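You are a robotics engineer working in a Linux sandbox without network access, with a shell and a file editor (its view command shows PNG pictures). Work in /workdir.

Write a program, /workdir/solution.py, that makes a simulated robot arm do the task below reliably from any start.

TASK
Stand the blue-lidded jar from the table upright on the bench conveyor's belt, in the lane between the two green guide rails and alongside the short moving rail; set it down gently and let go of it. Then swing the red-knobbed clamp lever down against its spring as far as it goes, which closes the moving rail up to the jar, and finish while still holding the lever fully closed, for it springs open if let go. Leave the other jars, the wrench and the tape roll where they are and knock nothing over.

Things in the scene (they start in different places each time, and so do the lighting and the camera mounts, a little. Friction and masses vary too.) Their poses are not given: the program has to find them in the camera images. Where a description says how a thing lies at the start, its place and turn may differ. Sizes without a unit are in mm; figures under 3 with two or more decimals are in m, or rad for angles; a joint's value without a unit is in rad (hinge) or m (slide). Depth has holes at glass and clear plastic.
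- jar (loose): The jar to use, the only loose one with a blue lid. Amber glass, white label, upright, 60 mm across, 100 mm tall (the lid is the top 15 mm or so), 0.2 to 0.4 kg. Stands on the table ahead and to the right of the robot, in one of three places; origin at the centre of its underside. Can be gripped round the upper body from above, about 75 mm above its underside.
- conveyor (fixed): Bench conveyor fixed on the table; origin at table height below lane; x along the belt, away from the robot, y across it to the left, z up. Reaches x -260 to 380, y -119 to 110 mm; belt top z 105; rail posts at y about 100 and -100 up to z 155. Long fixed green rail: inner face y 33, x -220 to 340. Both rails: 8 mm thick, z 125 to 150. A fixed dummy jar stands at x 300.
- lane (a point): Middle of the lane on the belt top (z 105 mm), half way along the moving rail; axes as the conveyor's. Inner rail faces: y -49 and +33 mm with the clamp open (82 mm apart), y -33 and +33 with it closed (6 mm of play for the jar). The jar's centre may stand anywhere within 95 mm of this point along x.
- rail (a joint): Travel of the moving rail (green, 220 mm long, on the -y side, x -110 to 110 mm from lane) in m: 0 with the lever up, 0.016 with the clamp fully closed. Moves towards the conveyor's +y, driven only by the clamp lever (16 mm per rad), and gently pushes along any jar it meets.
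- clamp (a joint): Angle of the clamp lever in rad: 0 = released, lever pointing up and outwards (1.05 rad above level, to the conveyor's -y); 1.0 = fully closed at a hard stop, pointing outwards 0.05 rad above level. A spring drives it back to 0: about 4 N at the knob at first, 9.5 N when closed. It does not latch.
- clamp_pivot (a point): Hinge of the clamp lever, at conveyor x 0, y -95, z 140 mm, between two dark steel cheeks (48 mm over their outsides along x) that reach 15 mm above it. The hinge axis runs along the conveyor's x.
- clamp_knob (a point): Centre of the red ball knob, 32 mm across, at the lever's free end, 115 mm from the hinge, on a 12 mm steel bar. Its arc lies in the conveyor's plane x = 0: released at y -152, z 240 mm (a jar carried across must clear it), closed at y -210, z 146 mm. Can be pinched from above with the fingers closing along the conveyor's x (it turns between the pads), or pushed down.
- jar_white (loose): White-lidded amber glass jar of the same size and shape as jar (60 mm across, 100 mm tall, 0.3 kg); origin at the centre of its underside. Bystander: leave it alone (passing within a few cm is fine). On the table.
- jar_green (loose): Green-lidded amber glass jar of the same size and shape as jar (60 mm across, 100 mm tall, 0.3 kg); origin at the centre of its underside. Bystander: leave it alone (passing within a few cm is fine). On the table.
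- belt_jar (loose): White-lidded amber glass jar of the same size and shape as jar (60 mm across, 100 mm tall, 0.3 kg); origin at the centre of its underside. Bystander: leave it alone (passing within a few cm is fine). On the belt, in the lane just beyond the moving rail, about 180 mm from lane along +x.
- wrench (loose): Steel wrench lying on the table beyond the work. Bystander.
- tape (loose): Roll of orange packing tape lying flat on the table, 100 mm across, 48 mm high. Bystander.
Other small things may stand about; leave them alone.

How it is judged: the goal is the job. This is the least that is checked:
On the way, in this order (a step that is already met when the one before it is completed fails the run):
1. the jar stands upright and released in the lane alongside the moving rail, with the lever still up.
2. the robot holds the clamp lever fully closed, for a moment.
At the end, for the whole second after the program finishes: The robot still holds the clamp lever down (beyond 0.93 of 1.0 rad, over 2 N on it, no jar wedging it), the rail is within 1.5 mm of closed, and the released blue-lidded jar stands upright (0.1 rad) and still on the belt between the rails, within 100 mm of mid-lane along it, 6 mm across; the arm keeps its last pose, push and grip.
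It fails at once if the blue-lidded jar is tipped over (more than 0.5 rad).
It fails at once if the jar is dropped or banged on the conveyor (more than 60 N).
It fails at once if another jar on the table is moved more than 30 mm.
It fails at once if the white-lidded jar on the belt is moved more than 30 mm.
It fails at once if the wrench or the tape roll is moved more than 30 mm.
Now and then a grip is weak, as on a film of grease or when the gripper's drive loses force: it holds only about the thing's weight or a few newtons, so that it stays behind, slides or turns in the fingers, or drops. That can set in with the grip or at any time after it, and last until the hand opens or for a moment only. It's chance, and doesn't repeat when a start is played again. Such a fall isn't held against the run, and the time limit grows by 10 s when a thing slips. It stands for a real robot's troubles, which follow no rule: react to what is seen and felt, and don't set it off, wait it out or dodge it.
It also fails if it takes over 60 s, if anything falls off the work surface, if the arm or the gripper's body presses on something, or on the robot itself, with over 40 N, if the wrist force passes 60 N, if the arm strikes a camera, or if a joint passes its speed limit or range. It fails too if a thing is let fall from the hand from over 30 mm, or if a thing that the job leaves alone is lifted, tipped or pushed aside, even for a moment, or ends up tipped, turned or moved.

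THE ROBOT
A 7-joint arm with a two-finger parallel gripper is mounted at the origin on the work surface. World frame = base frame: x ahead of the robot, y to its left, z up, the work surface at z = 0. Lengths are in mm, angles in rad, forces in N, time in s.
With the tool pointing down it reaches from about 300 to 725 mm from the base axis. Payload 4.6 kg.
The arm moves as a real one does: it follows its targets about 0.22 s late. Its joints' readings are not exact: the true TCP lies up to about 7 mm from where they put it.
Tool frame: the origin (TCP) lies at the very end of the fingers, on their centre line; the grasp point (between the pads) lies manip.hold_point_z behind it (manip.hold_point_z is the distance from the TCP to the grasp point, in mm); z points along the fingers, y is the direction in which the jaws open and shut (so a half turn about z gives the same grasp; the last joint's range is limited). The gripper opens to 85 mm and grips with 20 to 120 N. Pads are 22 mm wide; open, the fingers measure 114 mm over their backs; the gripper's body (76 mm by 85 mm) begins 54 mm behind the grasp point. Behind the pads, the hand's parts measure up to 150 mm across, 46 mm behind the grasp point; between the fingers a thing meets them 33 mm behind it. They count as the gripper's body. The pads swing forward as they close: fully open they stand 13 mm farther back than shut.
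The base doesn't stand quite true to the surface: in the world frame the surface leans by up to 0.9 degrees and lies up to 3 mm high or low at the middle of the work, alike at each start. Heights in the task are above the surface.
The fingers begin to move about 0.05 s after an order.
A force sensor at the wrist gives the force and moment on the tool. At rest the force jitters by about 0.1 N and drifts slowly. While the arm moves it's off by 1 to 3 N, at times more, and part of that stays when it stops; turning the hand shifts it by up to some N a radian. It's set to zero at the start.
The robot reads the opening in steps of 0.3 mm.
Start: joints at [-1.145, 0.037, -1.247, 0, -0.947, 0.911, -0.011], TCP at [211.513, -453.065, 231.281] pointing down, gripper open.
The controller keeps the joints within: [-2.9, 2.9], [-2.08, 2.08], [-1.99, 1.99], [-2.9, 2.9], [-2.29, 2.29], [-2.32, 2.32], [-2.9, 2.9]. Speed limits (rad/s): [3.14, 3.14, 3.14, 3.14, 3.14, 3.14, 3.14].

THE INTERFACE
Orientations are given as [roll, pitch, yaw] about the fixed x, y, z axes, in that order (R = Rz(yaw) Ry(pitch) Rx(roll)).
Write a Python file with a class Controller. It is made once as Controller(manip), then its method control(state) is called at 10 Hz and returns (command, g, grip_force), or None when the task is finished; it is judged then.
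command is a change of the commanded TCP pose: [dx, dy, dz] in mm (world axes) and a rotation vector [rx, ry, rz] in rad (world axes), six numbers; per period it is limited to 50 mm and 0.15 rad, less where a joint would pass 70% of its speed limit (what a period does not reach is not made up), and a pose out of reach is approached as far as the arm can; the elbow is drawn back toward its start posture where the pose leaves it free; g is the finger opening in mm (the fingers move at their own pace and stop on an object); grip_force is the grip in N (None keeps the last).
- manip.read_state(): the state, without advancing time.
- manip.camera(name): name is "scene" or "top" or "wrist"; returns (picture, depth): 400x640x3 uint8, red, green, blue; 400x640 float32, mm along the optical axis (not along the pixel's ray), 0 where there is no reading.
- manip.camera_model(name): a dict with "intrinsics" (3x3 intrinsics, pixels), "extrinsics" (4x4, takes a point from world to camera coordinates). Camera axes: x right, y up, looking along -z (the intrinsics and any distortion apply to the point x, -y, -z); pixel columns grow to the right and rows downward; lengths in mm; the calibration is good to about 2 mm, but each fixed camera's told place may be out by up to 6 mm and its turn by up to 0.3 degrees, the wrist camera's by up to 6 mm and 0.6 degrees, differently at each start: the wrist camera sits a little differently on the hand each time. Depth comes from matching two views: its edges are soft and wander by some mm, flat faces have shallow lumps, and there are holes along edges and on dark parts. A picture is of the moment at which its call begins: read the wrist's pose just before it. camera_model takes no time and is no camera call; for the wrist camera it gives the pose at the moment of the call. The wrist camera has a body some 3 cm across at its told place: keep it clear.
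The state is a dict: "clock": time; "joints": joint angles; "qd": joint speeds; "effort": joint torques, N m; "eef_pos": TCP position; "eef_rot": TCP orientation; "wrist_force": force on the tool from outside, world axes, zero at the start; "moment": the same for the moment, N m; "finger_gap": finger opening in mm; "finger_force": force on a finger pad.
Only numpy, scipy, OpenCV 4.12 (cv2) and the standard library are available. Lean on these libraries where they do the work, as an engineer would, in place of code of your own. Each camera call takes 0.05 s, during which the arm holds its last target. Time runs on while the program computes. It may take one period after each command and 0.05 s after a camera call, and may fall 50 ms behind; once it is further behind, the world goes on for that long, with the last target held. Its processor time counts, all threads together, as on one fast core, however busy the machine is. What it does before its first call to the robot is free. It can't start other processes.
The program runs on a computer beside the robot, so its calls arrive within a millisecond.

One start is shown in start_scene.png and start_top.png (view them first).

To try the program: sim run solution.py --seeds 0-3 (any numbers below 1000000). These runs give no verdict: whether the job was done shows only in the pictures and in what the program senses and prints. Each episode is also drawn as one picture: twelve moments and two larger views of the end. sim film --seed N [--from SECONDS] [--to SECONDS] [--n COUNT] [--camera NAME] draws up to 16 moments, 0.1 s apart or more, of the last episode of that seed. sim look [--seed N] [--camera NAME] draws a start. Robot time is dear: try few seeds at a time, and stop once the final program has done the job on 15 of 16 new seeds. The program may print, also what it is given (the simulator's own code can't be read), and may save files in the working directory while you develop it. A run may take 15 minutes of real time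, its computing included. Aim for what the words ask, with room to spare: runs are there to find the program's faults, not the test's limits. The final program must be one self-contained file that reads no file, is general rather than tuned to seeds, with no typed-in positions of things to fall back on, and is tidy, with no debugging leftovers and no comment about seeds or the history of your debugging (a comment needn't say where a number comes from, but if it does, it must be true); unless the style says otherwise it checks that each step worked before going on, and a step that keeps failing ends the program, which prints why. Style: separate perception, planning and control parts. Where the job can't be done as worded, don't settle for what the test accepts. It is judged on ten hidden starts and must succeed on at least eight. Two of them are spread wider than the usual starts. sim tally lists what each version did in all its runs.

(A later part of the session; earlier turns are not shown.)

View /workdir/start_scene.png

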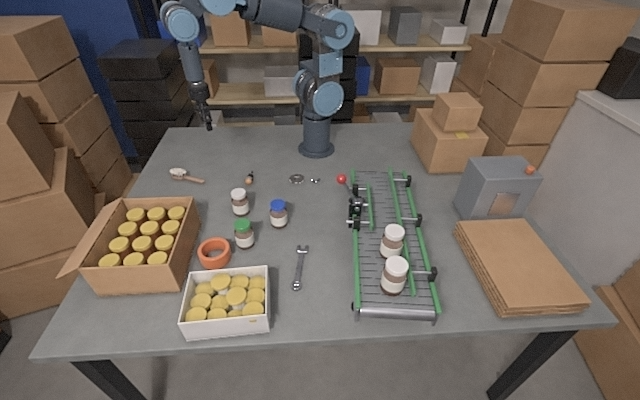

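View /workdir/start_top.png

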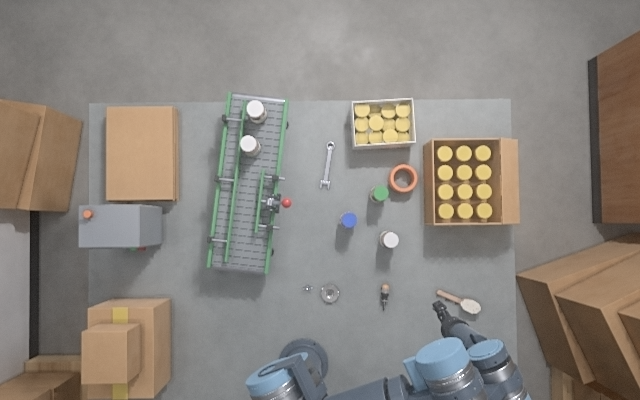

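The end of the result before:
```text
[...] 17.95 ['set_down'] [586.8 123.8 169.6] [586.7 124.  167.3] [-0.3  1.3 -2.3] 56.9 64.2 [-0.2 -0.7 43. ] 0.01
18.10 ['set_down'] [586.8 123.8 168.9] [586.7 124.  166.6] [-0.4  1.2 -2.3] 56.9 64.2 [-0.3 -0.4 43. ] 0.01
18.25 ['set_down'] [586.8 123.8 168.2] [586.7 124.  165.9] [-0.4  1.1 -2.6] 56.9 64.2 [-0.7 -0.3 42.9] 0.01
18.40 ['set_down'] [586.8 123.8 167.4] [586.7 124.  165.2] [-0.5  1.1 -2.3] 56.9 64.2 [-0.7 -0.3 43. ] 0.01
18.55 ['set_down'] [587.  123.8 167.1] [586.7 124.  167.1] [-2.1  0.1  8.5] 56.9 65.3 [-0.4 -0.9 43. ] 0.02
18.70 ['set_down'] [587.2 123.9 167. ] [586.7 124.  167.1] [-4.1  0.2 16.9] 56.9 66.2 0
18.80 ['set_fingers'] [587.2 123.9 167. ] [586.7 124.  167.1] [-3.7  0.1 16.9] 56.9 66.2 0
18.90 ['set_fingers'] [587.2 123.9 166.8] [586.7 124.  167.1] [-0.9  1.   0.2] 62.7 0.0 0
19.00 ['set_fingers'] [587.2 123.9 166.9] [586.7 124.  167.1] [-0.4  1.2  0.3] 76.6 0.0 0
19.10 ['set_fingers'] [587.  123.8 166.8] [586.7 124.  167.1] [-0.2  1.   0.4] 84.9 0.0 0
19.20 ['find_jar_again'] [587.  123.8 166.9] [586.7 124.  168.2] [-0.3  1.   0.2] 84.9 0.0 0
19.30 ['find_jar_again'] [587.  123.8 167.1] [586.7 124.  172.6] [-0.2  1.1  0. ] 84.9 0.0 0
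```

```bash
cd /workdir; python3 - <<'E'
from ed import ed
ed(('''            yield from self.arm.set_fingers(0.0)
''','''            yield from self.arm.close_on(2 * JAR_RADIUS)
'''),
('''    def set_fingers(self, opening):''','''    def close_on(self, width):
        """Grips a thing of a known width, slowly over the last millimetres."""
        for self.opening in width + np.array([6.0, 6.0, 3.0, 0.0, -3.0]):
            yield from self.wait(1)
        yield from self.set_fingers(0.0)

    def set_fingers(self, opening):'''),
('np.clip(0.45 * (gap - 3), 0.7, 18.0)','np.clip(0.45 * (gap - 2.5), 0.5, 18.0)'),
('arm.command(np.r_[arm.pos[:2], arm.measured[2]], arm.rot)','arm.command(np.r_[arm.pos[:2], arm.measured[2] + 0.5], arm.rot)'),
('load > 5 * TOUCH_FORCE or','load > 10 * TOUCH_FORCE or'),
('TOUCH_FORCE = 2.0','TOUCH_FORCE = 1.0'),
('0.94 * progress(2.2','0.95 * progress(2.2'),
('if angle < 0.96:','if angle < 0.97:'),
)
E
sed -i "s/ or ('push_lever' in ph and len(s.log)%4==0)//; s/'observe')\]/'observe','set_fingers')]/" dev.py; sim run dev.py --seeds 10-15
```

```text
seed 10: ran (30.1 s)
  peaks (forces smoothed over 0.04 s; joint_speed as a share of its limit): {'wrist_N': 27.9, 'joint_speed': 0.34}
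  printed:
    0.0 ['travel'] [ 211.5 -452.9  231. ] [0. 0. 0.] 85.4
    6.0 ['reach_for'] [ 376.2 -244.9  129.5] [ 0.5  0.7 -0.1] 84.9
    7.5 ['close_on'] [ 378.3 -251.6   57.8] [0.3 0.5 0.4] 84.9
    8.3 ['carry'] [ 378.6 -251.8   57.7] [-3.   2.7 22.9] 57.1
    14.8 ['set_down'] [530.  139.4 222.8] [ 0.6  0.7 -3.1] 56.9
    17.5 ['place_jar'] [534.2 138.6 166.7] [-2.1 -1.  10.6] 56.9
    17.9 ['find_jar_again'] [534.1 138.6 167.3] [ 0.2  0.6 -0.1] 84.9
      lid [  0.5  -7.6 205.1] 0.018
    19.3 ['close_clamp'] [533.7 138.5 247.2] [ 0.3  0.5 -0.1] 84.9
    21.1 ['push_lever'] [521.4  34.6 287.6] [ 0.4 -0.1 -0.4] 0.0
    The jar stands in the lane and the lever is held against its stop.
    28.7 [] [502.2 -65.1 164.3] [-5.5 -7.8 23.6] 0.0
      knob in tool [-2.7  0.9 16.5] [502.2 -65.1 164.3] [-5.5 -7.8 23.6] 0.0
    Conveyor(origin=array([533.6, 148. ,   4.4]), yaw=np.float64(-0.1252092767851003), normal=array([ 0., -0.,  1.]))
seed 11: ran (34.5 s)
  peaks (forces smoothed over 0.04 s; joint_speed as a share of its limit): {'wrist_N': 25.79, 'joint_speed': 0.39}
  printed:
    0.0 ['travel'] [ 211.5 -452.9  231. ] [0. 0. 0.] 85.4
    7.2 ['reach_for'] [ 594.2 -329.2  131.6] [0.4 0.3 0.4] 84.9
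    8.9 ['close_on'] [ 605.3 -334.1   58.4] [ 0.3 -0.  -0. ] 84.9
    9.7 ['carry'] [ 605.1 -334.    58.4] [ 0.1 -0.4  6.3] 56.9
    18.6 ['set_down'] [449.2 289.6 226.7] [-0.6  0.5 -2.3] 56.9
    21.6 ['place_jar'] [452.9 289.2 169.9] [-2.2 -0.7  6.9] 56.9
    22.0 ['find_jar_again'] [452.6 289.  170.4] [-1.1  0.6  0.5] 84.9
      lid [  0.   -8.7 204.7] 0.019
    23.4 ['close_clamp'] [452.4 288.8 250.2] [-0.7  0.6  0.1] 84.9
    25.1 ['push_lever'] [434.1 186.  292.2] [-0.2  2.3  0. ] 0.0
    The jar stands in the lane and the lever is held against its stop.
    33.1 [] [413.7  85.9 165.8] [-1.9 -9.  24.1] 0.0
      knob in tool [-2.   0.1 16.2] [413.7  85.9 165.8] [-1.9 -9.  24.1] 0.0
    Conveyor(origin=array([452.4, 297.7,   8.2]), yaw=np.float64(-0.18150496782325426), normal=array([ 0., -0.,  1.]))
seed 12: ran (31.1 s)
  peaks (forces smoothed over 0.04 s; joint_speed as a share of its limit): {'wrist_N': 29.22, 'joint_speed': 0.34}
  printed:
    0.0 ['travel'] [ 211.5 -452.9  231. ] [0. 0. 0.] 85.4
    6.5 ['reach_for'] [ 387.4 -247.   132.1] [0.1 0.5 0. ] 84.9
    8.0 ['close_on'] [ 387.4 -258.9   57.2] [-0.1  0.4  0.2] 84.9
    8.8 ['carry'] [ 388.  -259.3   57.2] [-4.   3.  27.2] 57.1
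    15.8 ['set_down'] [557.5 208.7 223.4] [ 0.   0.6 -2.9] 56.9
    18.6 ['place_jar'] [561.5 207.8 167.3] [-2.1 -0.5  9.5] 56.9
    19.0 ['find_jar_again'] [561.5 207.8 167.9] [-0.1  0.6  0.4] 84.9
      lid [  0.6  -7.6 204.7] 0.02
    20.4 ['close_clamp'] [561.1 207.7 247.7] [-0.1  0.5  0.2] 84.9
    22.1 ['push_lever'] [548.4 103.5 288.1] [-0.1  0.4  0.2] 0.0
    The jar stands in the lane and the lever is held against its stop.
    29.7 [] [532.9   3.2 165.1] [-4.9 -3.3 21.5] 0.0
      knob in tool [-1.4  0.7 18.7] [532.9   3.2 165.1] [-4.9 -3.3 21.5] 0.0
    Conveyor(origin=array([561.6, 217.1,   5. ]), yaw=np.float64(-0.12246705608575047), normal=array([ 0., -0.,  1.]))
seed 13: ran (34.1 s)
  peaks (forces smoothed over 0.04 s; joint_speed as a share of its limit): {'wrist_N': 25.37, 'joint_speed': 0.31}
  printed:
    0.0 ['travel'] [ 211.5 -452.9  231. ] [0. 0. 0.] 85.4
    7.2 ['reach_for'] [ 464.2 -329.9  133.4] [0.7 1.2 0.2] 84.9
    8.7 ['close_on'] [ 460.7 -337.1   57.1] [0.6 0.6 0.2] 84.9
    9.5 ['carry'] [ 461.1 -337.5   57.2] [-0.2  1.2 18. ] 57.1
    17.4 ['set_down'] [637.8 176.1 224.5] [ 0.8  1.1 -4.1] 56.6
    20.8 ['place_jar'] [641.8 175.2 168.8] [-0.9  0.3  7.9] 56.6
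    21.2 ['find_jar_again'] [641.5 175.1 169.6] [ 0.6  0.9 -0.1] 84.9
      lid [  0.4  -8.4 203.8] 0.015
    22.6 ['close_clamp'] [641.3 175.1 249.1] [ 0.6  0.9 -0.4] 84.9
    24.4 ['push_lever'] [632.2  70.8 289.3] [ 1.   2.9 -1.6] 0.0
    The jar stands in the lane and the lever is held against its stop.
    32.7 [] [621.5 -29.1 164.7] [-5.2 -1.6 22.7] 0.0
      knob in tool [-2.3  0.5 17.5] [621.5 -29.1 164.7] [-5.2 -1.6 22.7] 0.0
    Conveyor(origin=array([641.7, 184. ,   6.2]), yaw=np.float64(-0.0885288704291182), normal=array([ 0., -0.,  1.]))
seed 14: ran (31.7 s)
  peaks (forces smoothed over 0.04 s; joint_speed as a share of its limit): {'wrist_N': 24.85, 'joint_speed': 0.32}
  printed:
    0.0 ['travel'] [ 211.5 -452.9  231. ] [0. 0. 0.] 85.4
    6.5 ['reach_for'] [ 534.8 -210.5  133.5] [ 0.4  0.  -0.1] 84.9
    8.1 ['close_on'] [ 540.8 -218.6   58.5] [ 0.3  0.1 -0. ] 84.9
    8.9 ['carry'] [ 541.4 -218.9   58.6] [-2.5  0.7 23.2] 57.1
    15.9 ['set_down'] [501.  258.1 225.2] [-0.1  0.7 -2.8] 56.9
    18.7 ['place_jar'] [505.  258.6 169. ] [-1.2 -1.   7.6] 56.9
    19.1 ['find_jar_again'] [504.9 258.6 169.6] [ 0.1 -0.1 -0. ] 84.9
      lid [  0.5  -8.1 204.6] 0.019
    20.5 ['close_clamp'] [504.3 258.3 249.4] [-0.1  0.2 -0.2] 84.9
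    22.2 ['push_lever'] [520.8 155.2 290.4] [-0.2 -0.2  0.4] 0.0
    The jar stands in the lane and the lever is held against its stop.
    30.3 [] [532.8  53.9 165.5] [-2.7 -8.4 23.1] 0.0
      knob in tool [-1.7  0.4 17.8] [532.8  53.9 165.5] [-2.7 -8.4 23.1] 0.0
    Conveyor(origin=array([502.6, 267.2,   6.8]), yaw=np.float64(0.15114844119765827), normal=array([ 0., -0.,  1.]))
seed 15: ran (29.5 s)
  peaks (forces smoothed over 0.04 s; joint_speed as a share of its limit): {'wrist_N': 32.14, 'joint_speed': 0.35}
  printed:
    0.0 ['travel'] [ 211.5 -452.9  231. ] [0. 0. 0.] 85.4
    6.0 ['reach_for'] [ 375.5 -190.   139.2] [ 0.5 -0.7 -0.1] 84.9
    7.5 ['close_on'] [ 376.7 -199.6   57.8] [ 0.6 -0.6 -0. ] 84.9
    8.3 ['carry'] [ 377.2 -199.9   57.8] [-4.5  1.9 30.6] 57.1
    14.6 ['set_down'] [510.5 147.1 222.5] [ 0.6 -0.9 -2.4] 56.9
    17.2 ['place_jar'] [514.6 146.1 166.6] [-2.  -1.8 12.9] 56.9
    17.6 ['find_jar_again'] [514.4 146.1 167. ] [ 0.6 -0.9  0.5] 84.9
      lid [  0.3  -7.8 205.2] 0.025
    18.9 ['close_clamp'] [514.3 146.1 246.7] [ 0.5 -0.3  0.2] 84.9
    20.6 ['push_lever'] [496.9  42.9 287.5] [ 0.8 -0.9 -0.4] 0.0
    The jar stands in the lane and the lever is held against its stop.
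    28.1 [] [475.4 -57.9 164.4] [-1.3 -6.3 21.9] 0.0
      knob in tool [-1.3  0.1 18.3] [475.4 -57.9 164.4] [-1.3 -6.3 21.9] 0.0
    Conveyor(origin=array([514. , 155.2,   4. ]), yaw=np.float64(-0.17422277124158544), normal=array([ 0., -0.,  1.]))
seed 10 drawn, picture: /workdir/pics/film_15_10.png
seed 11 drawn, picture: /workdir/pics/film_15_11.png
seed 12 drawn, picture: /workdir/pics/film_15_12.png
seed 13 drawn, picture: /workdir/pics/film_15_13.png
seed 14 drawn, picture: /workdir/pics/film_15_14.png
seed 15 drawn, picture: /workdir/pics/film_15_15.png
6 run
```

```bash
cd /workdir; python3 - <<'E'
from ed import ed
ed(('self.arm.close_on(2 * JAR_RADIUS)','self.arm.grip()'),
('''    def close_on(self, width):
        """Grips a thing of a known width, slowly over the last millimetres."""
        for self.opening in width + np.array([6.0, 6.0, 3.0, 0.0, -3.0]):
            yield from self.wait(1)
''','''    def grip(self):
        """Shuts the fingers, rising a little as they bite, for the pads swing forward under load."""
        self.opening = 0.0
        yield from self.wait(1)
        yield self.command(self.pos + 1.5 * UP, self.rot)
'''),('GRIP_FORCE = 60.0','GRIP_FORCE = 45.0'))
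E
cat > ex2.py <<'E'
import sys;sys.path.insert(0,'/workdir')
import solution as S,numpy as np
np.set_printoptions(precision=2,suppress=True,linewidth=170)
class Controller(S.Controller):
    def run(s):
        a=s.arm;R=S.hand_down(-1.9)
        yield from a.travel(np.array([320,-40,230.]),R)
        for r in(300,275,255,235):
            for z in(225,110):
                yield from a.move([np.array([r,-20,z*1.])],R,150);print(r,z,a.state['joints'],a.force)
E
sim run ex2.py --seeds 13
```

```text
seed 13: ran (17.3 s)
  peaks (forces smoothed over 0.04 s; joint_speed as a share of its limit): {'wrist_N': 1.74, 'joint_speed': 0.46}
  printed:
    300 225 [-0.09 -0.57 -1.7  -0.   -1.28  0.73  1.81] [ 0.6   1.39 -0.14]
    300 110 [-0.08 -0.58 -1.96 -0.   -1.29  0.47  1.81] [0.9  1.25 0.15]
    275 225 [-0.09 -0.63 -1.72 -0.   -1.38  0.67  1.81] [ 0.69  1.15 -0.23]
    275 110 [-0.09 -0.62 -1.97 -0.   -1.42  0.37  1.81] [0.98 1.27 0.09]
    255 225 [-0.1  -0.66 -1.72 -0.   -1.47  0.61  1.8 ] [ 0.99  1.11 -0.03]
    255 110 [-0.1  -0.65 -1.98 -0.   -1.53  0.28  1.8 ] [0.87 1.07 0.14]
    235 225 [-0.11 -0.69 -1.72 -0.   -1.57  0.54  1.79] [ 0.86  1.27 -0.28]
    235 110 [-0.11 -0.67 -1.98 -0.   -1.65  0.19  1.79] [ 1.01  1.41 -0.02]
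seed 13 drawn, picture: /workdir/pics/film_16_13.png
1 run
```

```bash
cd /workdir; python3 - <<'E'
from ed import ed
ed(('''        needed = self.to_clear[tuple(self.cell(path).T)].astype(float)
''','''        elbow_room = np.clip(350 - np.linalg.norm(path, axis=1), 0, 50)     # low and close, it folds to its limit
        needed = np.maximum(self.to_clear[tuple(self.cell(path).T)], elbow_room)
'''))
E
cat > inj.py <<'E'
# test harness only: loosens the fingers once during the carry, to exercise the recovery code
import sys;sys.path.insert(0,'/workdir')
import dev,numpy as np
CASES={533:(lambda n,l:n>=0,61,99),452:(lambda n,l:n>=16,68,3),561:(lambda n,l:l[2]>190,68,3),641:(lambda n,l:l[1]>-125,59.7,99)}
class Controller(dev.Controller):
    n=0;left=None
    def control(s,st):
        r=super().control(st)
        if r and 'carry' in s.ph and s.left is None:
            c=CASES[min(CASES,key=lambda k:abs(k-s.conveyor.origin[0]))];l=s.conveyor.to_local(st['eef_pos'])
            if c[0](s.n,l): s.g,s.left=c[1:];print('INJECT',st['clock'],l)
            s.n+=1
        if r and s.left:
            if r[1]>80: s.left=0
            else: s.left-=1;r=(r[0],s.g,r[2])
        return r
E
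sim run inj.py --seeds 10-13
```

```text
seed 10: ran (34.95 s)
  peaks (forces smoothed over 0.04 s; joint_speed as a share of its limit): {'wrist_N': 22.97, 'joint_speed': 0.34}
  printed:
    0.0 ['travel'] [ 211.5 -452.9  231. ] [0. 0. 0.] 85.4
    6.0 ['reach_for'] [ 376.2 -244.9  129.5] [ 0.5  0.7 -0.1] 84.9
    7.5 ['grip'] [ 378.3 -251.6   57.8] [0.3 0.5 0.4] 84.9
    8.0 ['carry'] [ 378.6 -251.8   57.9] [ 1.1 -0.3  3.4] 57.4
    INJECT 8.0 [-104.4 -415.3   58. ]
    The grip is slipping: setting the jar down.
    8.1 ['set_down'] [ 378.2 -251.5   58. ] [ 0.1  0.9 -0.1] 60.9
    9.6 ['place_jar'] [ 378.2 -251.5   57. ] [ 0.4  0.5 -0. ] 60.9
    10.0 ['find_jar_again'] [ 378.2 -251.5   57.9] [ 0.2  0.7 -0.1] 84.9
      lid [-104.5 -414.3  100.7] 0.01
    The jar is not in the lane yet.
    11.3 ['reach_for'] [ 378.2 -251.5  137.4] [ 0.4  0.4 -0.2] 84.9
    12.8 ['grip'] [ 379.  -251.7   57.7] [0.5 0.4 0.2] 84.9
    13.3 ['carry'] [ 379.3 -251.9   57.8] [0.9 0.1 5.6] 57.4
    19.9 ['set_down'] [530.1 139.4 224.3] [ 0.6  0.4 -2.9] 57.4
    22.6 ['place_jar'] [534.1 138.6 166.7] [-1.9 -0.8  9.7] 57.4
    22.9 ['find_jar_again'] [534.2 138.6 167.3] [0.3 0.5 0.2] 84.9
      lid [  0.5  -7.6 205.1] 0.018
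    24.2 ['close_clamp'] [533.8 138.5 246.7] [ 0.2  0.5 -0.2] 84.9
    26.0 ['push_lever'] [521.4  34.6 287.6] [ 0.2 -0.2 -0.2] 0.0
    The jar stands in the lane and the lever is held against its stop.
    33.5 [] [502.1 -65.  164.4] [-4.8 -7.7 20.9] 0.0
      knob in tool [-2.6  0.7 16.6] [502.1 -65.  164.4] [-4.8 -7.7 20.9] 0.0
    Conveyor(origin=array([533.6, 148. ,   4.4]), yaw=np.float64(-0.1252092767851003), normal=array([ 0., -0.,  1.]))
seed 11: ran (22.55 s)
  peaks (forces smoothed over 0.04 s; joint_speed as a share of its limit): {'wrist_N': 13.33, 'joint_speed': 0.39}
  printed:
    0.0 ['travel'] [ 211.5 -452.9  231. ] [0. 0. 0.] 85.4
    7.2 ['reach_for'] [ 594.2 -329.2  131.6] [0.4 0.3 0.4] 84.9
    8.9 ['grip'] [ 605.3 -334.1   58.4] [ 0.3 -0.  -0. ] 84.9
    9.4 ['carry'] [ 604.5 -333.6   58.6] [ 0.5  0.2 -2.3] 57.4
    INJECT 11.75 [ 228.1 -452.3  109.3]
    The grip is slipping: setting the jar down.
    11.9 ['set_down'] [ 593.2 -165.1  111.8] [ 0.1 -0.2  0.6] 63.3
    The jar fell out of the hand.
    12.6 ['place_jar'] [ 577.7 -131.1  101.9] [-0.   0.   0.3] 39.8
    13.2 ['find_jar_again'] [ 577.6 -130.9  100.9] [ 0.1 -0.1  0.3] 84.9
    14.9 ['travel'] [ 577.5 -130.8  180.7] [0.1 0.1 0.4] 84.9
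    20.8 ['find_jar_again'] [ 437.5 -135.5   81.5] [-0.3  0.1  0.1] 84.9
    Stopped: the jar no longer stands.
    21.2 [] [ 437.5 -135.6   80.8] [-0.3  0.1  0.1] 84.9
      knob in tool None [ 437.5 -135.6   80.8] [-0.3  0.1  0.1] 84.90599999999999
    Conveyor(origin=array([452.4, 297.7,   8.2]), yaw=np.float64(-0.18150496782325426), normal=array([ 0., -0.,  1.]))
seed 12: ran (32.7 s)
  peaks (forces smoothed over 0.04 s; joint_speed as a share of its limit): {'wrist_N': 27.95, 'joint_speed': 0.43}
  printed:
    0.0 ['travel'] [ 211.5 -452.9  231. ] [0. 0. 0.] 85.4
    6.5 ['reach_for'] [ 387.4 -247.   132.1] [0.1 0.5 0. ] 84.9
    8.0 ['grip'] [ 387.4 -258.9   57.2] [-0.1  0.4  0.2] 84.9
    8.5 ['carry'] [ 387.8 -259.2   57.4] [ 0.8 -0.3  7.6] 57.7
    INJECT 12.95 [-160.3 -181.9  204. ]
    The grip is slipping: setting the jar down.
    The jar fell out of the hand.
    13.7 ['place_jar'] [392.1 144.  225.3] [-1.  -0.4  0.3] 39.8
    14.3 ['find_jar_again'] [396.3 178.4 225.5] [-0.2  0.5  0.2] 84.9
    16.1 ['travel'] [396.3 178.8 305.5] [-0.   0.6  0.2] 84.9
      lid [-220.4 -266.4   49.5] 0.232
    The jar is not in the lane yet.
    22.5 ['reach_for'] [309.6 -10.6  78.7] [-0.3  0.6  0.2] 84.9
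    24.1 ['grip'] [310.6 -21.3   8.9] [0.1 0.7 0.3] 84.9
    24.9 ['place_jar'] [310.7 -21.4  10.6] [ 0.7 -1.1 22.7] 2.4
    25.6 ['find_jar_again'] [310.6 -21.3  10.2] [-0.2  0.6  0.3] 84.9
    27.5 ['travel'] [310.8 -21.3  90.4] [-0.2  0.8  0.1] 84.9
    30.9 ['find_jar_again'] [ 211.6 -453.1  231.4] [-0.3  0.2  0.1] 84.9
    Stopped: the jar is lost or no longer stands.
    31.4 [] [ 211.5 -453.1  231.3] [-0.4  0.2  0.2] 84.9
      knob in tool None [ 211.5 -453.1  231.3] [-0.4  0.2  0.2] 84.90599999999999
    Conveyor(origin=array([561.6, 217.1,   5. ]), yaw=np.float64(-0.12246705608575047), normal=array([ 0., -0.,  1.]))
seed 13: ran (42.0 s)
  peaks (forces smoothed over 0.04 s; joint_speed as a share of its limit): {'wrist_N': 25.2, 'joint_speed': 0.31}
  printed:
    0.0 ['travel'] [ 211.5 -452.9  231. ] [0. 0. 0.] 85.4
    7.2 ['reach_for'] [ 464.2 -329.9  133.4] [0.7 1.2 0.2] 84.9
    8.7 ['grip'] [ 460.7 -337.1   57.1] [0.6 0.6 0.2] 84.9
    9.2 ['carry'] [ 461.  -337.4   57.4] [1.4 0.3 4.9] 57.4
    INJECT 15.15 [-160.2 -114.6  220.6]
    The grip is slipping: setting the jar down.
    15.4 ['set_down'] [476.6 125.6 226.4] [ 0.6  0.8 -3.8] 59.8
    19.1 ['place_jar'] [479.6 161.  166. ] [-0.6  1.   5.8] 59.8
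    19.4 ['find_jar_again'] [479.7 161.  166.9] [0.5 1.  0.1] 84.9
      lid [-159.9  -35.2  203.3] 0.01
    The jar is not in the lane yet.
    20.8 ['reach_for'] [479.4 160.9 246.3] [ 0.8  0.6 -0.2] 84.9
    22.3 ['grip'] [479.8 160.7 166.9] [0.7 0.8 0.2] 84.9
    22.8 ['carry'] [480.1 160.8 167.1] [0.5 1.2 5.7] 57.4
    25.3 ['set_down'] [638.2 175.9 225.9] [ 0.9  1.1 -3.7] 57.4
    28.7 ['place_jar'] [641.7 175.2 167.4] [-0.4  0.6  7.5] 57.4
    29.1 ['find_jar_again'] [641.5 175.1 168.2] [ 0.8  0.7 -0.2] 84.9
      lid [  0.7  -6.4 203.7] 0.012
    30.6 ['close_clamp'] [641.4 175.1 247.8] [ 0.7  0.8 -0. ] 84.9
    32.4 ['push_lever'] [632.2  70.8 289.4] [ 0.8  2.5 -1.8] 0.0
    The jar stands in the lane and the lever is held against its stop.
    40.6 [] [621.5 -29.1 164.7] [-5.2 -2.3 22.4] 0.0
      knob in tool [-2.2  0.4 17.6] [621.5 -29.1 164.7] [-5.2 -2.3 22.4] 0.0
    Conveyor(origin=array([641.7, 184. ,   6.2]), yaw=np.float64(-0.0885288704291182), normal=array([ 0., -0.,  1.]))
seed 10 drawn, picture: /workdir/pics/film_20_10.png
seed 11 drawn, picture: /workdir/pics/film_20_11.png
seed 12 drawn, picture: /workdir/pics/film_20_12.png
seed 13 drawn, picture: /workdir/pics/film_20_13.png
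4 run
```

```bash
cd /workdir; sim film --seed 11 --from 11.7 --to 13.3 --n 16 --camera wrist; sim film --seed 12 --from 12.9 --to 14.5 --n 16 --camera scene;  python3 lg.py data/log452*.pkl 11.5 13.2;python3 lg.py data/log561*.pkl 12.8 14; ls -t pics | head -3
```

```text
picture: /workdir/pics/part_0_11.png
picture: /workdir/pics/part_1_12.png
11.60 ['carry'] [ 596.4 -214.   111.2] [ 591.  -151.1  111.4] [ 0.  -0.3 -2.9] 57.4 48.5 [ 0.3 -0.2 42.8] 0.01
11.75 ['carry'] [ 596.1 -189.4  111.5] [ 577.5 -130.7  111.6] [ 1.7 -0.4 -2.1] 57.4 48.5 [-0.1 -0.2 42.7] 0.01
11.90 ['set_down'] [ 593.2 -165.1  111.8] [ 577.5 -130.7  102. ] [ 0.1 -0.2  0.6] 63.3 0.0 [ 0.8  0.5 15.8] 0.01
12.10 ['set_down'] [ 582.3 -138.8  112.3] [ 577.5 -130.7  101.5] [-0.6  0.9  1. ] 68.1 0.0 [-32.4  -8.3  -5.8] 0.08
12.25 ['set_down'] [ 579.1 -132.9  106.8] [ 577.5 -130.7  101. ] [-0.   0.  -0.1] 68.1 0.0 None
12.40 ['set_down'] [ 577.9 -131.4  103.1] [ 577.5 -130.7  100.5] [ 0.2 -0.2 -0.1] 62.2 0.0 None
12.55 ['place_jar'] [ 577.7 -131.1  101.9] [ 577.5 -130.7  100.5] [-0.   0.   0.3] 39.8 0.0 0
12.65 ['place_jar'] [ 577.7 -131.   101.4] [ 577.5 -130.7  100.5] [-0.2  0.2  0.3] 38.2 0.0 0
12.75 ['place_jar'] [ 577.6 -131.   101.1] [ 577.5 -130.7  100.5] [-0.1 -0.1  0.1] 52.9 0.0 0
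12.85 ['place_jar'] [ 577.7 -130.9  101. ] [ 577.5 -130.7  100.5] [-0.   0.1 -0. ] 67.6 0.0 0
12.95 ['place_jar'] [ 577.6 -130.9  100.9] [ 577.5 -130.7  100.5] [-0.  -0.   0.1] 80.9 0.0 0
13.05 ['place_jar'] [ 577.6 -130.9  100.9] [ 577.5 -130.7  100.5] [ 0.4 -0.2  0.1] 84.9 0.0 0
13.15 ['find_jar_again'] [ 577.6 -130.9  100.9] [ 577.5 -130.7  101.7] [ 0.1 -0.1  0.3] 84.9 0.0 0
12.80 ['carry'] [380.7  52.9 186.4] [382.3  70.  224.8] [-0.6  0.6 -2.5] 57.4 48.5 [-0.3 -0.2 42.4] 0.01
12.95 ['carry'] [380.8  53.4 207.4] [385.1  91.8 224.9] [-0.3 -0.4 -2.7] 57.4 48.5 [-0.2 -0.2 42.4] 0.01
13.10 ['carry'] [381.4  62.6 219.4] [387.9 113.6 225. ] [-0.4  0.3  0.7] 63.3 0.0 [-0.3 -0.2 40.6] 0.01
13.25 ['carry'] [384.   80.2 223.6] [390.7 135.4 225.1] [ 0.7 -0.7  0.4] 68.1 0.0 None
13.40 ['carry'] [386.6 100.8 224.8] [393.5 157.2 225.2] [-0.2  0.7 -0.2] 68.1 0.0 None
13.55 ['carry'] [389.3 122.3 225.2] [396.2 179.  225.3] [-0.2 -0.1  0.1] 62.2 0.0 None
13.70 ['place_jar'] [392.1 144.  225.3] [396.2 179.  225.3] [-1.  -0.4  0.3] 39.8 0.0 0
13.80 ['place_jar'] [393.9 158.9 225.4] [396.2 179.  225.3] [-0.7  0.5  0.7] 38.2 0.0 0
13.90 ['place_jar'] [395.4 170.  225.4] [396.2 179.  225.3] [-0.4  1.   0.7] 52.9 0.0 0
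14.00 ['place_jar'] [395.8 175.1 225.4] [396.2 179.  225.3] [-0.1  1.   0. ] 67.6 0.0 0
part_1_12.png
part_0_11.png
film_20_13.png
```

View /workdir/pics/part_0_11.png

View /workdir/pics/film_20_11.png

View /workdir/pics/part_1_12.png

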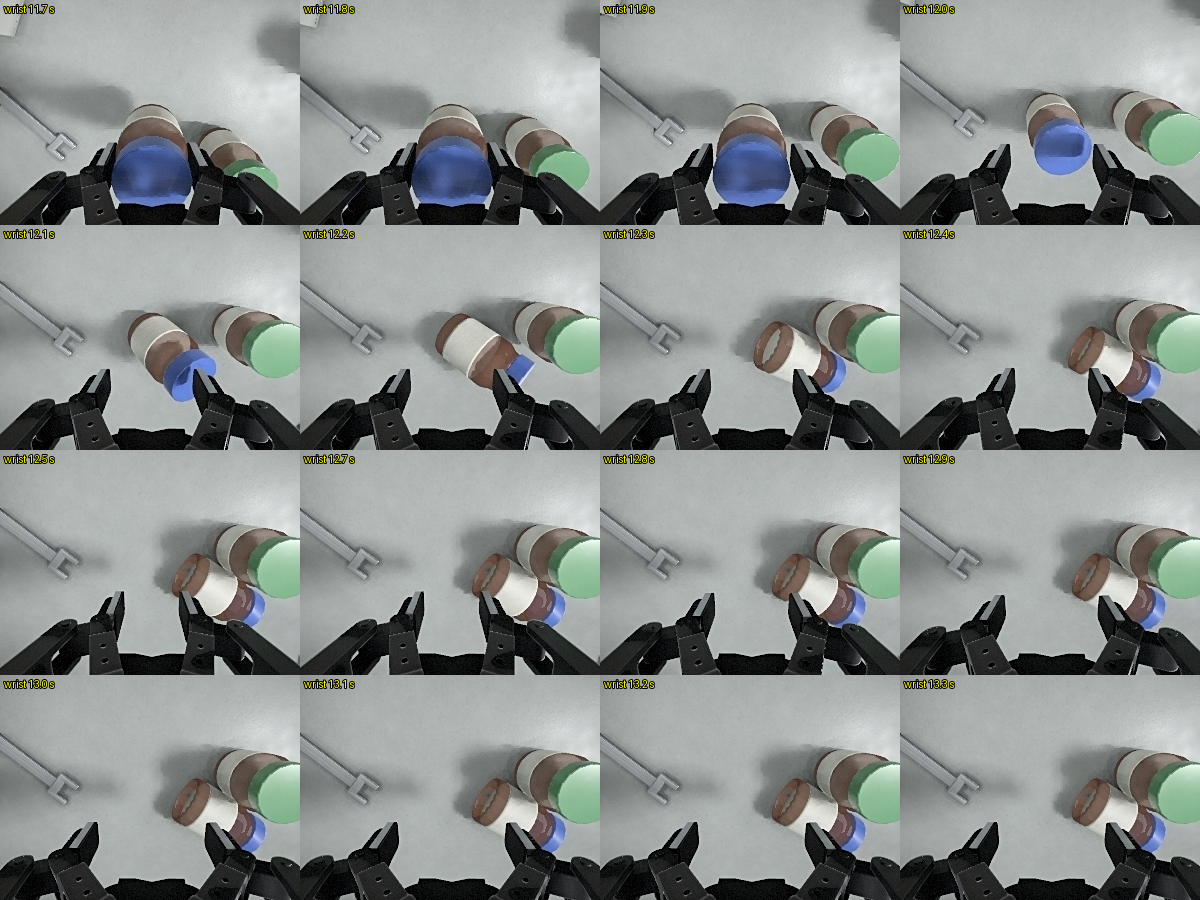

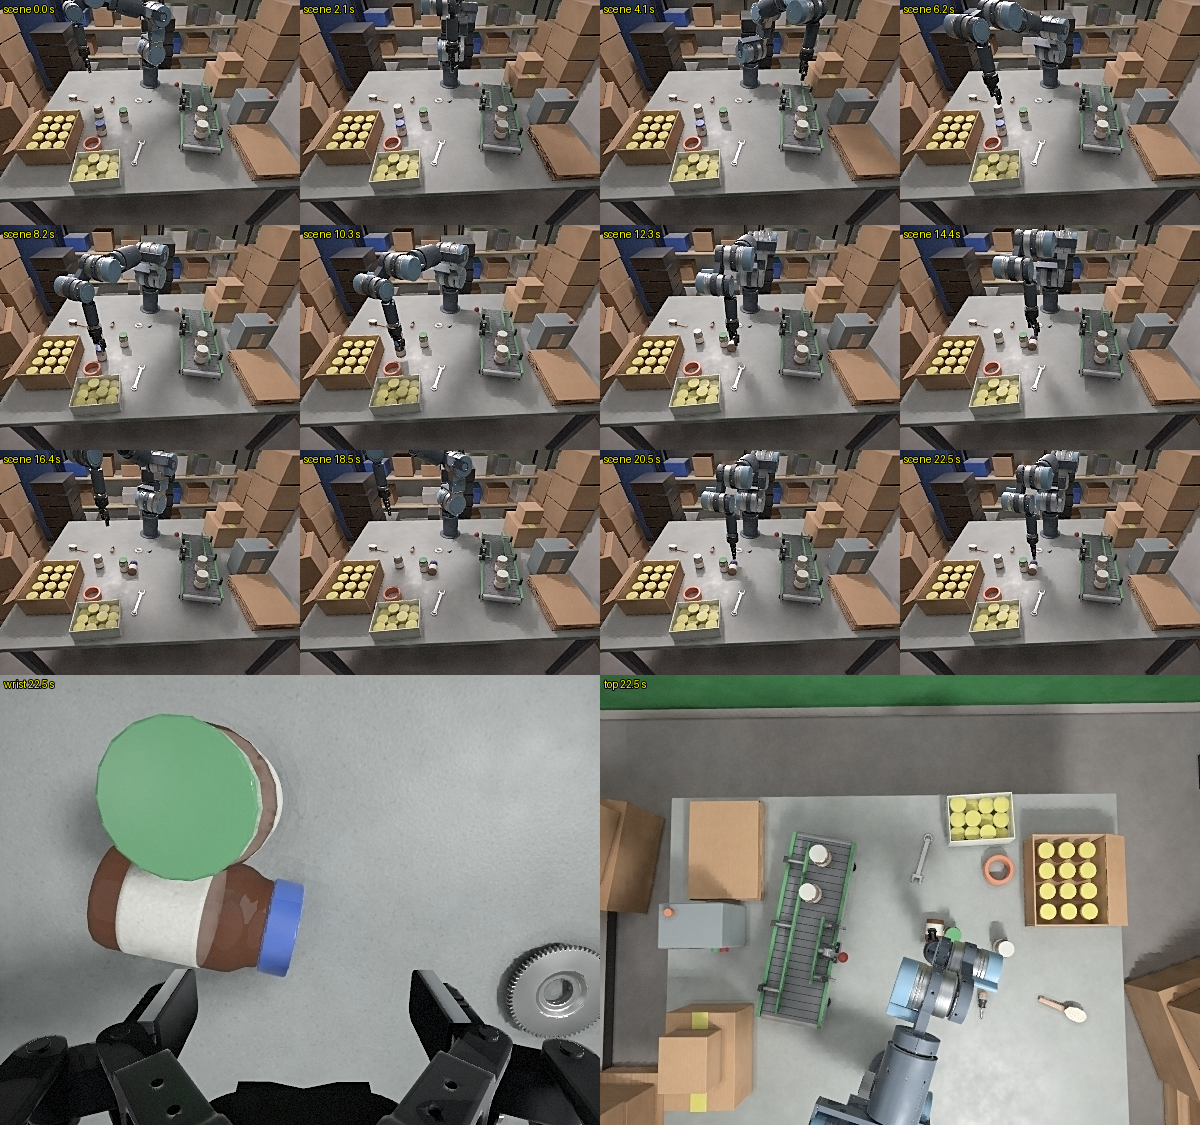

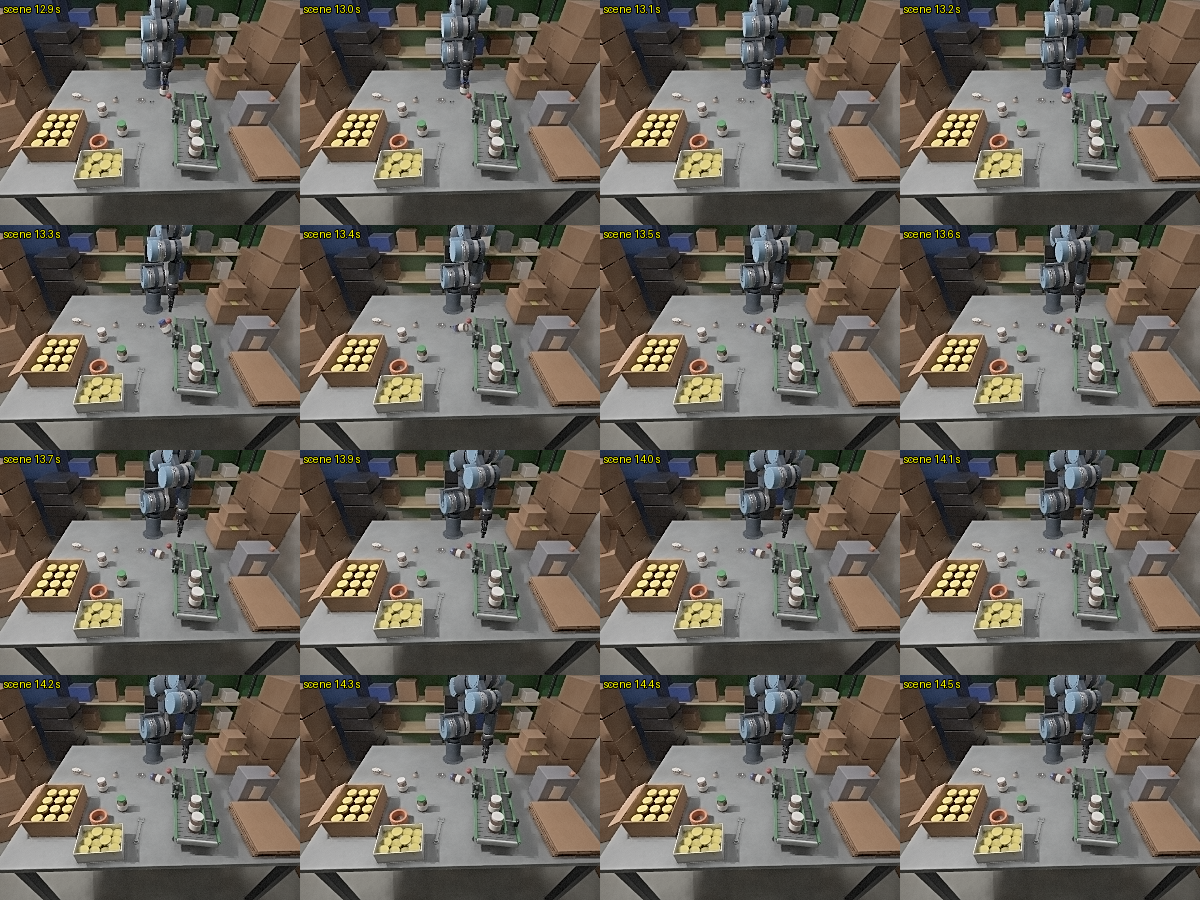

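```bash
cd /workdir; python3 - <<'E'
from ed import ed
s=open('solution.py').read()
a=s.index('        slipping = False\n');b=s.index('    # The lever\n')
ed((s[a:b],'''        slipping = False
        for pose in carry_plan(self.table_map, conveyor, underside, arm.pos, arm.rot):
            yield arm.command(*pose)
            held = self.held_lid()
            if self.jar_fell(held):
                return None
            moved = held is not None and (seated - held.centre[2] > SLIDE or held.tilt > 0.15)
            if not slipping and (moved or arm.state["finger_force"] < GRIP_FORCE / 4):
                print("The grip is slipping: setting the jar down.")
                slipping = True
            if not slipping:
                continue
            for place in (arm.measured, arm.pos):
                in_lane = over_free_belt(conveyor, place)
                if in_lane or self.table_map.is_clear(place[:2]) or np.linalg.norm((place - underside)[:2]) < 5:
                    yield arm.command(place, arm.rot)
                    return belt if in_lane else underside
        yield from arm.wait(1)
        return belt

    def set_down(self, ground, unloaded):
        """Lowers the jar, ever slower, until the ground is felt or the jar has slid down onto it."""
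        arm, normal = self.arm, self.conveyor.normal
        hang = seated_hang = GRIP_HEIGHT - self.manip.hold_point_z      # of its underside below the TCP
        longest = 0.0
        for _ in range(70):
            held = self.held_lid()
            if self.jar_fell(held):
                return
            if held:
                hang = JAR_HEIGHT - held.centre[2]
                longest = max(longest, hang)
            slid = hang > seated_hang + SLIDE
            gap = (arm.pos - ground) @ normal - hang                    # once the arm has caught up
            load = (arm.force - unloaded)[2]
            felt = load > (TOUCH_FORCE if gap < 10 else 10 * TOUCH_FORCE)
            pushed_up = gap < 10 and longest - hang > 2.5
            landed = slid and (arm.measured - ground) @ normal - hang < 2.0
            if felt or pushed_up or landed:
                yield arm.command(np.r_[arm.pos[:2], arm.measured[2] + 0.5], arm.rot)
                return
            if gap < -15 and not slid:
                break
            descent = gap if slid and gap < 0 else np.clip(0.45 * (gap - 2.5), 0.5, 18.0)
            yield arm.command(arm.pos - descent * UP, arm.rot)
        raise StepFailed("no ground was felt under the jar")

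    def standing_lid(self, view, place, within):
        lid = nearest_lid(view, place, within)
        return lid if lid and at_standing_height(self.conveyor, lid) else None

    def find_jar_again(self):
        """Withdraws the open hand and finds the standing jar, nearby or else with the top camera."""
        arm = self.arm
        yield from arm.move([arm.pos + 80 * UP], arm.rot, 160.0)
        last = arm.pos
        lid = yield from self.observe(lambda: self.standing_lid(self.look(), last, 300))
        if lid:
            return lid
        failure = "the jar is lost or no longer stands"
        yield from arm.travel(*self.home)
        sighted = yield from self.observe(lambda: self.standing_lid(View(self.manip, "top"), last, 500), failure)
        yield from arm.travel(*self.inspection_pose(sighted.centre, self.table_map))
        return (yield from self.observe(lambda: self.standing_lid(self.look(), sighted.centre, 50), failure))

'''),
('''    def held_lid(self):''','''    def jar_fell(self, held):
        out_of_hand = (held is None or held.centre[2] < 0) and self.arm.state["finger_force"] < 0.5
        if self.jar_between_fingers() and not out_of_hand:
            return False
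        print("The jar fell out of the hand.")
        return True

    def held_lid(self):'''),
('''def stands_in_lane(''','''def at_standing_height(conveyor, lid):
    ground = conveyor.to_local(lid.centre)[2] - JAR_HEIGHT
    return min(abs(ground), abs(ground - BELT_Z)) < 24


def stands_in_lane('''),
('''TOUCH_FORCE = 1.0
''','''SLIDE = 4.0                     # of the jar in the fingers, taken as a slip
TOUCH_FORCE = 1.0
'''),
('''        yield from self.close_clamp(lid)
''','''        yield from self.close_clamp()
        yield from self.observe(
            lambda: self.standing_lid(View(self.manip, "top"), lid.centre, 35)
            or self.standing_lid(View(self.manip, "scene"), lid.centre, 35),
            "the lever is held shut, but the jar is not seen standing in the lane")
'''),
('def close_clamp(self, lid):','def close_clamp(self):'),
('''    knobs = [np.median(view.cloud(blob), axis=0) - 0.7 * KNOB_RADIUS * UP for blob in view.blobs(RED, least=8)]
''','''    patches = [view.cloud(blob) for blob in view.blobs(RED, least=8)]
    knobs = [np.median(p, axis=0) - 0.7 * KNOB_RADIUS * UP for p in patches if p[:, :2].std(axis=0).max() < 25]
'''),
)
s=open('inj.py').read()
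import re
s=re.sub(r'CASES=.*','CASES={533:(lambda n,l:n>=3,63,1),561:(lambda n,l:l[0]>-70 and l[1]>-30,60.4,99)}',s)
open('inj.py','w').write(s)
E
sim run inj.py --seeds 10,12
```

```text
seed 10: stopped at 8.82 s: the force at the wrist passed 60 N (8.82 s)
  peaks (forces smoothed over 0.04 s; joint_speed as a share of its limit): {'wrist_N': 64.43, 'joint_speed': 0.34}
  printed:
    0.0 ['travel'] [ 211.5 -452.9  231. ] [0. 0. 0.] 85.4
    6.0 ['reach_for'] [ 376.2 -244.9  129.5] [ 0.5  0.7 -0.1] 84.9
    7.5 ['grip'] [ 378.3 -251.6   57.8] [0.3 0.5 0.4] 84.9
    8.0 ['carry'] [ 378.6 -251.8   57.9] [ 1.1 -0.3  3.4] 57.4
    INJECT 8.4 [-104.8 -415.    64.3]
    The grip is slipping: setting the jar down.
    8.7 ['set_down'] [ 378.6 -251.8   85.7] [-0.   0.6  1. ] 57.1
seed 12: ran (22.6 s)
  peaks (forces smoothed over 0.04 s; joint_speed as a share of its limit): {'wrist_N': 17.75, 'joint_speed': 0.35}
  printed:
    0.0 ['travel'] [ 211.5 -452.9  231. ] [0. 0. 0.] 85.4
    6.5 ['reach_for'] [ 387.4 -247.   132.1] [0.1 0.5 0. ] 84.9
    8.0 ['grip'] [ 387.4 -258.9   57.2] [-0.1  0.4  0.2] 84.9
    8.5 ['carry'] [ 387.8 -259.2   57.4] [ 0.8 -0.3  7.6] 57.7
    INJECT 14.9 [-68.5  -5.3 220.2]
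    The grip is slipping: setting the jar down.
    The jar fell out of the hand.
    15.2 ['place_jar'] [534.6 212.2 225.3] [1.7 0.5 0.1] 60.3
    15.7 ['find_jar_again'] [516.3 214.3 225.8] [0.1 0.7 0.4] 84.9
    17.5 ['travel'] [515.5 214.3 305.5] [-0.3  0.4 -0. ] 84.9
    20.8 ['find_jar_again'] [ 211.6 -453.   231.8] [-0.2 -0.   0. ] 84.9
    Stopped: the jar is lost or no longer stands.
    21.2 [] [ 211.5 -453.1  231.3] [-0.2 -0.2  0.2] 84.9
      knob in tool None [ 211.5 -453.1  231.3] [-0.2 -0.2  0.2] 84.90599999999999
    Conveyor(origin=array([561.6, 217.1,   5. ]), yaw=np.float64(-0.12246705608575047), normal=array([ 0., -0.,  1.]))
seed 10 drawn, picture: /workdir/pics/film_22_10.png
seed 12 drawn, picture: /workdir/pics/film_22_12.png
2 run
```

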